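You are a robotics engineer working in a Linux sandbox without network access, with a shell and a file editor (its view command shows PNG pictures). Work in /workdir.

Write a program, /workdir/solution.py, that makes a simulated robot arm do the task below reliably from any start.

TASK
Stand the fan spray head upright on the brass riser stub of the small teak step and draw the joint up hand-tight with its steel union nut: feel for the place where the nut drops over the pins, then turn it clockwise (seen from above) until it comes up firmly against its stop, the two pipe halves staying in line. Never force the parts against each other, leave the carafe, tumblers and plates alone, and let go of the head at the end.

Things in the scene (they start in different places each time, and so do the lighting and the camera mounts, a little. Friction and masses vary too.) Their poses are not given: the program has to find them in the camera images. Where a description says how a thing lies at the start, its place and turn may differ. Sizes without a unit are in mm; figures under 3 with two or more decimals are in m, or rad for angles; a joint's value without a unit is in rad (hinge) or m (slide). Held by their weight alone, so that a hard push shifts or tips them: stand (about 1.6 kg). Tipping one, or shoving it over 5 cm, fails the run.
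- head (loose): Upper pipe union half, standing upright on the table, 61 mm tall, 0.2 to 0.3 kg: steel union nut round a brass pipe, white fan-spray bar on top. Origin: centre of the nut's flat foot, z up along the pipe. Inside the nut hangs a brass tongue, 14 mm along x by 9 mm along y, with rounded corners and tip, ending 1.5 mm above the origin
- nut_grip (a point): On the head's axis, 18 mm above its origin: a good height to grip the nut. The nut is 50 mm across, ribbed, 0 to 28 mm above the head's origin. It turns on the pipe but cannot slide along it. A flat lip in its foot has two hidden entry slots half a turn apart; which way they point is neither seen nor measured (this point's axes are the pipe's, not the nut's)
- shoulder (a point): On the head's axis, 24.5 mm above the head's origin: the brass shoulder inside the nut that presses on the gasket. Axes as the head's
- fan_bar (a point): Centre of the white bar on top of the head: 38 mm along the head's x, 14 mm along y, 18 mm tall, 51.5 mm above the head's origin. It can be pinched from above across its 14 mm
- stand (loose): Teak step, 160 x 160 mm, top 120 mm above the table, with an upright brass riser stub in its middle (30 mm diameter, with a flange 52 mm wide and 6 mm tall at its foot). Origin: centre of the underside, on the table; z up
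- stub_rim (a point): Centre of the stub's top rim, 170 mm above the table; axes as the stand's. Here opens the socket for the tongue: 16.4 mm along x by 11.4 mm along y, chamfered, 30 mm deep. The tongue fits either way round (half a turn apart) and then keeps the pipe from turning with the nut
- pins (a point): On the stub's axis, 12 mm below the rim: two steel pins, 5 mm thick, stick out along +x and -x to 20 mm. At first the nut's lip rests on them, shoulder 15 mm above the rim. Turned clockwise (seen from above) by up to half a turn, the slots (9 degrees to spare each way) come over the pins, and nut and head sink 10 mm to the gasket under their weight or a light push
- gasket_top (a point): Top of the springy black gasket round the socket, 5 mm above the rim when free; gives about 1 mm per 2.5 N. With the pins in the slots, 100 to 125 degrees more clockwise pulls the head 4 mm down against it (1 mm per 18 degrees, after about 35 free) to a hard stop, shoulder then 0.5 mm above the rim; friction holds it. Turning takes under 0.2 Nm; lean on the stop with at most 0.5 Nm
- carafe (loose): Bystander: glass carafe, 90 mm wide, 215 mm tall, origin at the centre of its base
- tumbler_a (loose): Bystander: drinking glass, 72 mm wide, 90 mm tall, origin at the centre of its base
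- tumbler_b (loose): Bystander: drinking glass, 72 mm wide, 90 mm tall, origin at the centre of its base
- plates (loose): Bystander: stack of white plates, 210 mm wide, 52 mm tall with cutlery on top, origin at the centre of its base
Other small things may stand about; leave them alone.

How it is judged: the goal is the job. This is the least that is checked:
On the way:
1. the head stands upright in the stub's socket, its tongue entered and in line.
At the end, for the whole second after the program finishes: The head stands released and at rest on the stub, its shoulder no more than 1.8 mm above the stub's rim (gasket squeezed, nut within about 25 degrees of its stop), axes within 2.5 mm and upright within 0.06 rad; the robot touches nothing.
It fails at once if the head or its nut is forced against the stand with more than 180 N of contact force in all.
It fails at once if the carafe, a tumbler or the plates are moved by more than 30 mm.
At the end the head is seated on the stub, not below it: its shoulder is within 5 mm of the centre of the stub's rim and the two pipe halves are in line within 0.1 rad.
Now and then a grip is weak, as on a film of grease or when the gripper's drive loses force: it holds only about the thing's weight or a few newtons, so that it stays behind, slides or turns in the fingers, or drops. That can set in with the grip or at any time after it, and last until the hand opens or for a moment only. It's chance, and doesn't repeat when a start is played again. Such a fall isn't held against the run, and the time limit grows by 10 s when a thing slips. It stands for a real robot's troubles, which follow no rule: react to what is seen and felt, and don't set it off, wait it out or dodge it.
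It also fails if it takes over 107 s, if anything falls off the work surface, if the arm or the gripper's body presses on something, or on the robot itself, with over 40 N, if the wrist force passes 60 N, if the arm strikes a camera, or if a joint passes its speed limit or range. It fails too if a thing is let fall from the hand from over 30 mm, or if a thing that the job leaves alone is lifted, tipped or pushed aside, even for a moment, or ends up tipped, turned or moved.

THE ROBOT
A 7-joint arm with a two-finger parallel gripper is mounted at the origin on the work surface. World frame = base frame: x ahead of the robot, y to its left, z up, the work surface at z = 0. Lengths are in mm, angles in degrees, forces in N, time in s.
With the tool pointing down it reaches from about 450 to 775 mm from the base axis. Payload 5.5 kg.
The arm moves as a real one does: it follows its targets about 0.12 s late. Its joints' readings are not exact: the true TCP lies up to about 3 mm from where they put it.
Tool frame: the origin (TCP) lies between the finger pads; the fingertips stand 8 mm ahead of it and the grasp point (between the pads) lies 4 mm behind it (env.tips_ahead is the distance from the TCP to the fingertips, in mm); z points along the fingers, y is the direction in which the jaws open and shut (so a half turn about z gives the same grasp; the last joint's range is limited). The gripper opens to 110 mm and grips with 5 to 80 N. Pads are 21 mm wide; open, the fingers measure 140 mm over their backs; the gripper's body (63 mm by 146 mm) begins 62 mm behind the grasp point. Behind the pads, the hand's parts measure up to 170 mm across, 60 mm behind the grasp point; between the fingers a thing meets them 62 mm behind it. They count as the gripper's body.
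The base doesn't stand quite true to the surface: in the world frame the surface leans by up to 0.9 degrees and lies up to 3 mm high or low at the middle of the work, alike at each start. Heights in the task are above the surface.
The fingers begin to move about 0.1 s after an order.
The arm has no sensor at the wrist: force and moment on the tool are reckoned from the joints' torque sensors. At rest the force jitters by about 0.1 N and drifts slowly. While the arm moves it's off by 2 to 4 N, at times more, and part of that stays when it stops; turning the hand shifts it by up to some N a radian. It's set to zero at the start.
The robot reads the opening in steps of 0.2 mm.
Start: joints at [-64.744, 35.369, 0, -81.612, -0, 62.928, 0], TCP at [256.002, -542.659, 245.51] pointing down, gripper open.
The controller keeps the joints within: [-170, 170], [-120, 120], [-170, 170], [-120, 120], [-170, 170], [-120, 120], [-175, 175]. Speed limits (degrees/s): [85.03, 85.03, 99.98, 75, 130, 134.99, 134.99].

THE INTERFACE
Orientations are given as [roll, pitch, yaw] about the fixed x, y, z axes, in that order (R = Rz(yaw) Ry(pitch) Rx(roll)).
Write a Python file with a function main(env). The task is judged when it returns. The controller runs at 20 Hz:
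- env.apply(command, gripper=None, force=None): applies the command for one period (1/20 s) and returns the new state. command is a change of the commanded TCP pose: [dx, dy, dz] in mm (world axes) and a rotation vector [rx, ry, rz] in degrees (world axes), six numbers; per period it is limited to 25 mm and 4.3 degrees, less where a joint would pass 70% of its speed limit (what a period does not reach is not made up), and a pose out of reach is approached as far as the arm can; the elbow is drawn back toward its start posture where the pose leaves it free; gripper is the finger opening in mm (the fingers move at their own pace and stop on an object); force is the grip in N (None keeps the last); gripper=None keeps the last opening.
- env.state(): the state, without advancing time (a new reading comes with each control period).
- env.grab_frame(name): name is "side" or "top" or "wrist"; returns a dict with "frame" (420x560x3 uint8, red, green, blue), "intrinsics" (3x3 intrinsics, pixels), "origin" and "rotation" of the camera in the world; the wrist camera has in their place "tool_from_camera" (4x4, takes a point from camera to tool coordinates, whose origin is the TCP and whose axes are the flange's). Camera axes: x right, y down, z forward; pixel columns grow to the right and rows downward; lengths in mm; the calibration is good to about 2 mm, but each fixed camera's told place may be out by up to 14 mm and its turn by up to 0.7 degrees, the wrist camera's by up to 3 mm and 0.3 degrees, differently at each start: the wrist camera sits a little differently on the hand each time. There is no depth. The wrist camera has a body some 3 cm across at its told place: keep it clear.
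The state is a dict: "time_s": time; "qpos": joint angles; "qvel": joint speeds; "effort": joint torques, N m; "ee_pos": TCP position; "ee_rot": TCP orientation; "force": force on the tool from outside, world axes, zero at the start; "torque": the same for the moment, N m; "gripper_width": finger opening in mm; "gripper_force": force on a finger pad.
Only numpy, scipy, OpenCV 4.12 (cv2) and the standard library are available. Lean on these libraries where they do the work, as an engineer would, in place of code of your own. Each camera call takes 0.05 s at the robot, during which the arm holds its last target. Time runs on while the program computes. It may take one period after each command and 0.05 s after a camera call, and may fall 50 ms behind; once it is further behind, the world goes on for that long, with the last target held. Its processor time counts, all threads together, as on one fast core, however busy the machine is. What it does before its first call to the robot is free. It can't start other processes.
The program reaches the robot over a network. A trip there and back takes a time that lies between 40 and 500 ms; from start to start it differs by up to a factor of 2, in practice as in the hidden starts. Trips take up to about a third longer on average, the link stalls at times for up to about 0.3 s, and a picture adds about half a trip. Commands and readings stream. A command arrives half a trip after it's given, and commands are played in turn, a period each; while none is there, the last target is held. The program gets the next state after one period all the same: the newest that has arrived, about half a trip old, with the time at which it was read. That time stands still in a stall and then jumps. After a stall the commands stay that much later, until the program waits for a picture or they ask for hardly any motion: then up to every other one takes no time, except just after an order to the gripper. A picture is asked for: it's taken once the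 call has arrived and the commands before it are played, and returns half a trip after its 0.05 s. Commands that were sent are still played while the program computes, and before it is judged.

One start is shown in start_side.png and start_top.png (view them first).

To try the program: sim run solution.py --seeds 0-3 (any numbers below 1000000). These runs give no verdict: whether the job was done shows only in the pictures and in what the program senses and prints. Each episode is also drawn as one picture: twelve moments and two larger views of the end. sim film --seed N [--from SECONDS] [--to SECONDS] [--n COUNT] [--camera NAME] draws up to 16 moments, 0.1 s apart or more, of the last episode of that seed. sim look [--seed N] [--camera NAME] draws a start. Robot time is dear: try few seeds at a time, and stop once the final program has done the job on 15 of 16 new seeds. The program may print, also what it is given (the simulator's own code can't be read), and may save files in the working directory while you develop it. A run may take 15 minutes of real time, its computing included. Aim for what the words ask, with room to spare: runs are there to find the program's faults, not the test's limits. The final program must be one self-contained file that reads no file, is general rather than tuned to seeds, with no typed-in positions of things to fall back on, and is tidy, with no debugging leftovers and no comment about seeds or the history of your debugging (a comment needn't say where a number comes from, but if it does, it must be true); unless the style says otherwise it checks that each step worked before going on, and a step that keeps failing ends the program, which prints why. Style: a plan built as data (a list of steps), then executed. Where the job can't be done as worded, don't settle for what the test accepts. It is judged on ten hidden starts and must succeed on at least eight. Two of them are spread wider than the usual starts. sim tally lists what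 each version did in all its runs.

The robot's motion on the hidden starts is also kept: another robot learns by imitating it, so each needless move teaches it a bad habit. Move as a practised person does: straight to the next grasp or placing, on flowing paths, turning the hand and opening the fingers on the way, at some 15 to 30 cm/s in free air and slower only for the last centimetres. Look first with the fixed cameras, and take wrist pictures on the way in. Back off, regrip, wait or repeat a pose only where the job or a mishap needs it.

View /workdir/start_side.png

View /workdir/start_top.png

```bash
cd /workdir; ls -la; sim --help; sim run --help; sim look --help; sim film --help; nproc; python3 -V
```

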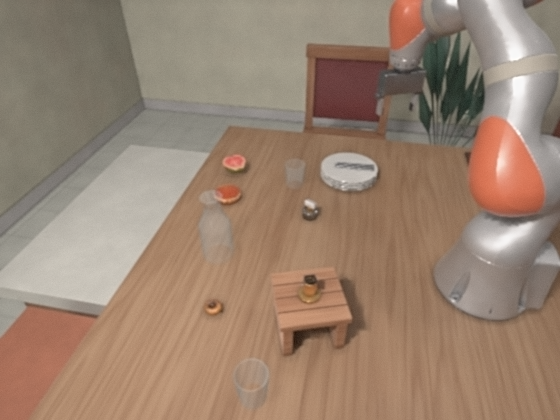

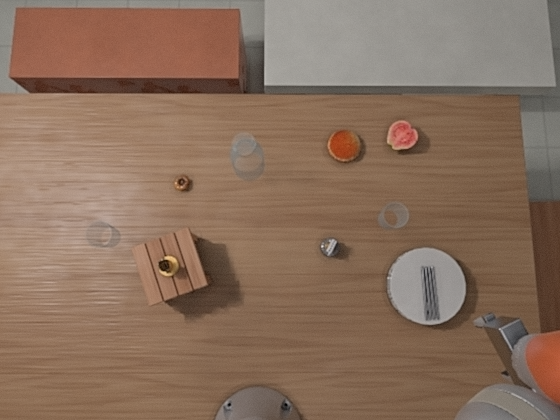

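```text
total 592
drwxr-xr-x  3 agent agent   4096 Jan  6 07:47 .
drwxr-xr-x 23 root  root    4096 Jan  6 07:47 ..
drwxr-xr-x  2 agent agent   4096 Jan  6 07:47 pics
-rw-r--r--  1 agent agent 289917 Jan  1  1970 start_side.png
-rw-r--r--  1 agent agent 299738 Jan  1  1970 start_top.png
usage: sim [-h] {run,look,film,tally} ...

positional arguments:
  {run,look,film,tally}

options:
  -h, --help            show this help message and exit
usage: sim run [-h] [--seeds SEEDS] [--film] program

positional arguments:
  program

options:
  -h, --help     show this help message and exit
  --seeds SEEDS
  --film
usage: sim look [-h] [--seed SEED] [--camera CAMERA]

options:
  -h, --help       show this help message and exit
  --seed SEED
  --camera CAMERA
usage: sim film [-h] [--seed SEED] [--from START] [--to STOP] [--n N]
                [--camera CAMERA]

options:
  -h, --help       show this help message and exit
  --seed SEED
  --from START
  --to STOP
  --n N
  --camera CAMERA
4
Python 3.13.15
```

```bash
cd /workdir; mkdir -p d; cat > probe.py <<'E'
import numpy as np, pickle, time, os
def main(env):
    s=env.state()
    out={'s':s}
    for n in ('top','side','wrist'):
        out[n]=env.grab_frame(n)
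        print(n,{k:np.round(v,3).tolist() for k,v in out[n].items() if k!='frame'}, env.state()['time_s'])
    print(s, env.tips_ahead, [a for a in dir(env) if not a.startswith('_')])
    i=0
    while os.path.exists(f'd/p{i}.pkl'): i+=1
    pickle.dump(out,open(f'd/p{i}.pkl','wb'))
E
sim run probe.py --seeds 0-1; ls d pics; sim look --seed 2 --camera top; sim tally
```

```text
seed 0: ran (1.89 s)
  peaks (forces smoothed over 0.04 s; joint_speed as a share of its limit): {'wrist_N': 0.03, 'joint_speed': 0.0}
  printed:
    top {'intrinsics': [[433.394, 0.0, 281.981], [0.0, 433.394, 214.095], [0.0, 0.0, 1.0]], 'origin': [410.368, -52.388, 1250.792], 'rotation': [-170.672, -0.813, -90.745]} 0.15
    side {'intrinsics': [[396.3, 0.0, 281.147], [0.0, 396.3, 209.619], [0.0, 0.0, 1.0]], 'origin': [404.739, 835.339, 789.185], 'rotation': [-126.372, -1.378, -167.3]} 0.3417
    wrist {'intrinsics': [[363.791, 0.0, 278.213], [0.0, 363.791, 212.739], [0.0, 0.0, 1.0]], 'tool_from_camera': [[0.0, 0.947, 0.322, -82.833], [-1.0, 0.0, -0.0, 4.096], [-0.0, -0.322, 0.947, -129.803], [0.0, 0.0, 0.0, 1.0]]} 0.5417
    {'time_s': 0.0, 'qpos': array([-6.47445254e+01,  3.53685237e+01,  5.65235017e-04, -8.16119767e+01,
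            4.16988756e-06,  6.29272347e+01,  5.57620066e-04]), 'qvel': array([-0.04753547,  0.00341818, -0.02628087,  0.02415581, -0.00805724,
            0.01792228,  0.01691535]), 'effort': array([ 3.33156030e-01, -6.06180732e+01, -3.37933351e-01,  2.44847457e+01,
           -6.18651205e-01,  5.43552169e-02,  2.34144874e-02]), 'ee_pos': array([ 256.00575406, -542.66257703,  245.51274487]), 'ee_rot': array([1.79999668e+02, 9.22648466e-02, 1.15255375e+02]), 'force': array([0., 0., 0.]), 'torque': array([-0.00292537, -0.00189223, -0.00440021]), 'gripper_force': 0.0, 'gripper_width': 110.594} 8.0 ['Unreachable', 'apply', 'grab_frame', 'state', 'tips_ahead']
seed 1: ran (2.19 s)
  peaks (forces smoothed over 0.04 s; joint_speed as a share of its limit): {'wrist_N': 0.03, 'joint_speed': 0.0}
  printed:
    top {'intrinsics': [[433.394, 0.0, 281.981], [0.0, 433.394, 214.095], [0.0, 0.0, 1.0]], 'origin': [382.973, -38.605, 1265.331], 'rotation': [-170.143, -0.203, -91.124]} 0.2167
    side {'intrinsics': [[396.3, 0.0, 281.147], [0.0, 396.3, 209.619], [0.0, 0.0, 1.0]], 'origin': [404.534, 849.035, 804.388], 'rotation': [-126.541, 0.666, -169.151]} 0.5083
    wrist {'intrinsics': [[363.791, 0.0, 278.213], [0.0, 363.791, 212.739], [0.0, 0.0, 1.0]], 'tool_from_camera': [[0.0, 0.947, 0.322, -82.833], [-1.0, 0.0, -0.0, 4.095], [-0.0, -0.322, 0.947, -129.803], [0.0, 0.0, 0.0, 1.0]]} 0.8083
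    {'time_s': 0.0, 'qpos': array([-6.47441690e+01,  3.53688504e+01,  6.82145595e-05, -8.16123314e+01,
            1.04846277e-04,  6.29281774e+01, -1.46814957e-04]), 'qvel': array([-0.04147739,  0.01880353,  0.05275851,  0.0599951 , -0.00285694,
           -0.01352387,  0.02878423]), 'effort': array([ 3.36560248e-01, -6.05927426e+01, -3.25755998e-01,  2.45148989e+01,
           -5.96087009e-01,  6.40839502e-02,  2.30178780e-02]), 'ee_pos': array([ 256.00174124, -542.65560821,  245.50710744]), 'ee_rot': array([1.79999867e+02, 9.06408063e-02, 1.15255986e+02]), 'force': array([0., 0., 0.]), 'torque': array([ 0.00434218, -0.0099347 ,  0.00293928]), 'gripper_force': 0.0, 'gripper_width': 110.594} 8.0 ['Unreachable', 'apply', 'grab_frame', 'state', 'tips_ahead']
2 run
d:
p0.pkl
p1.pkl

pics:
picture: /workdir/pics/look_1.png
version 1, probe.py: 2 runs, on seeds 0-1; peak wrist force 0 N, highest fall 0 mm, largest shift of a thing to be left alone 0 mm
The program as it stands hasn't run.
```

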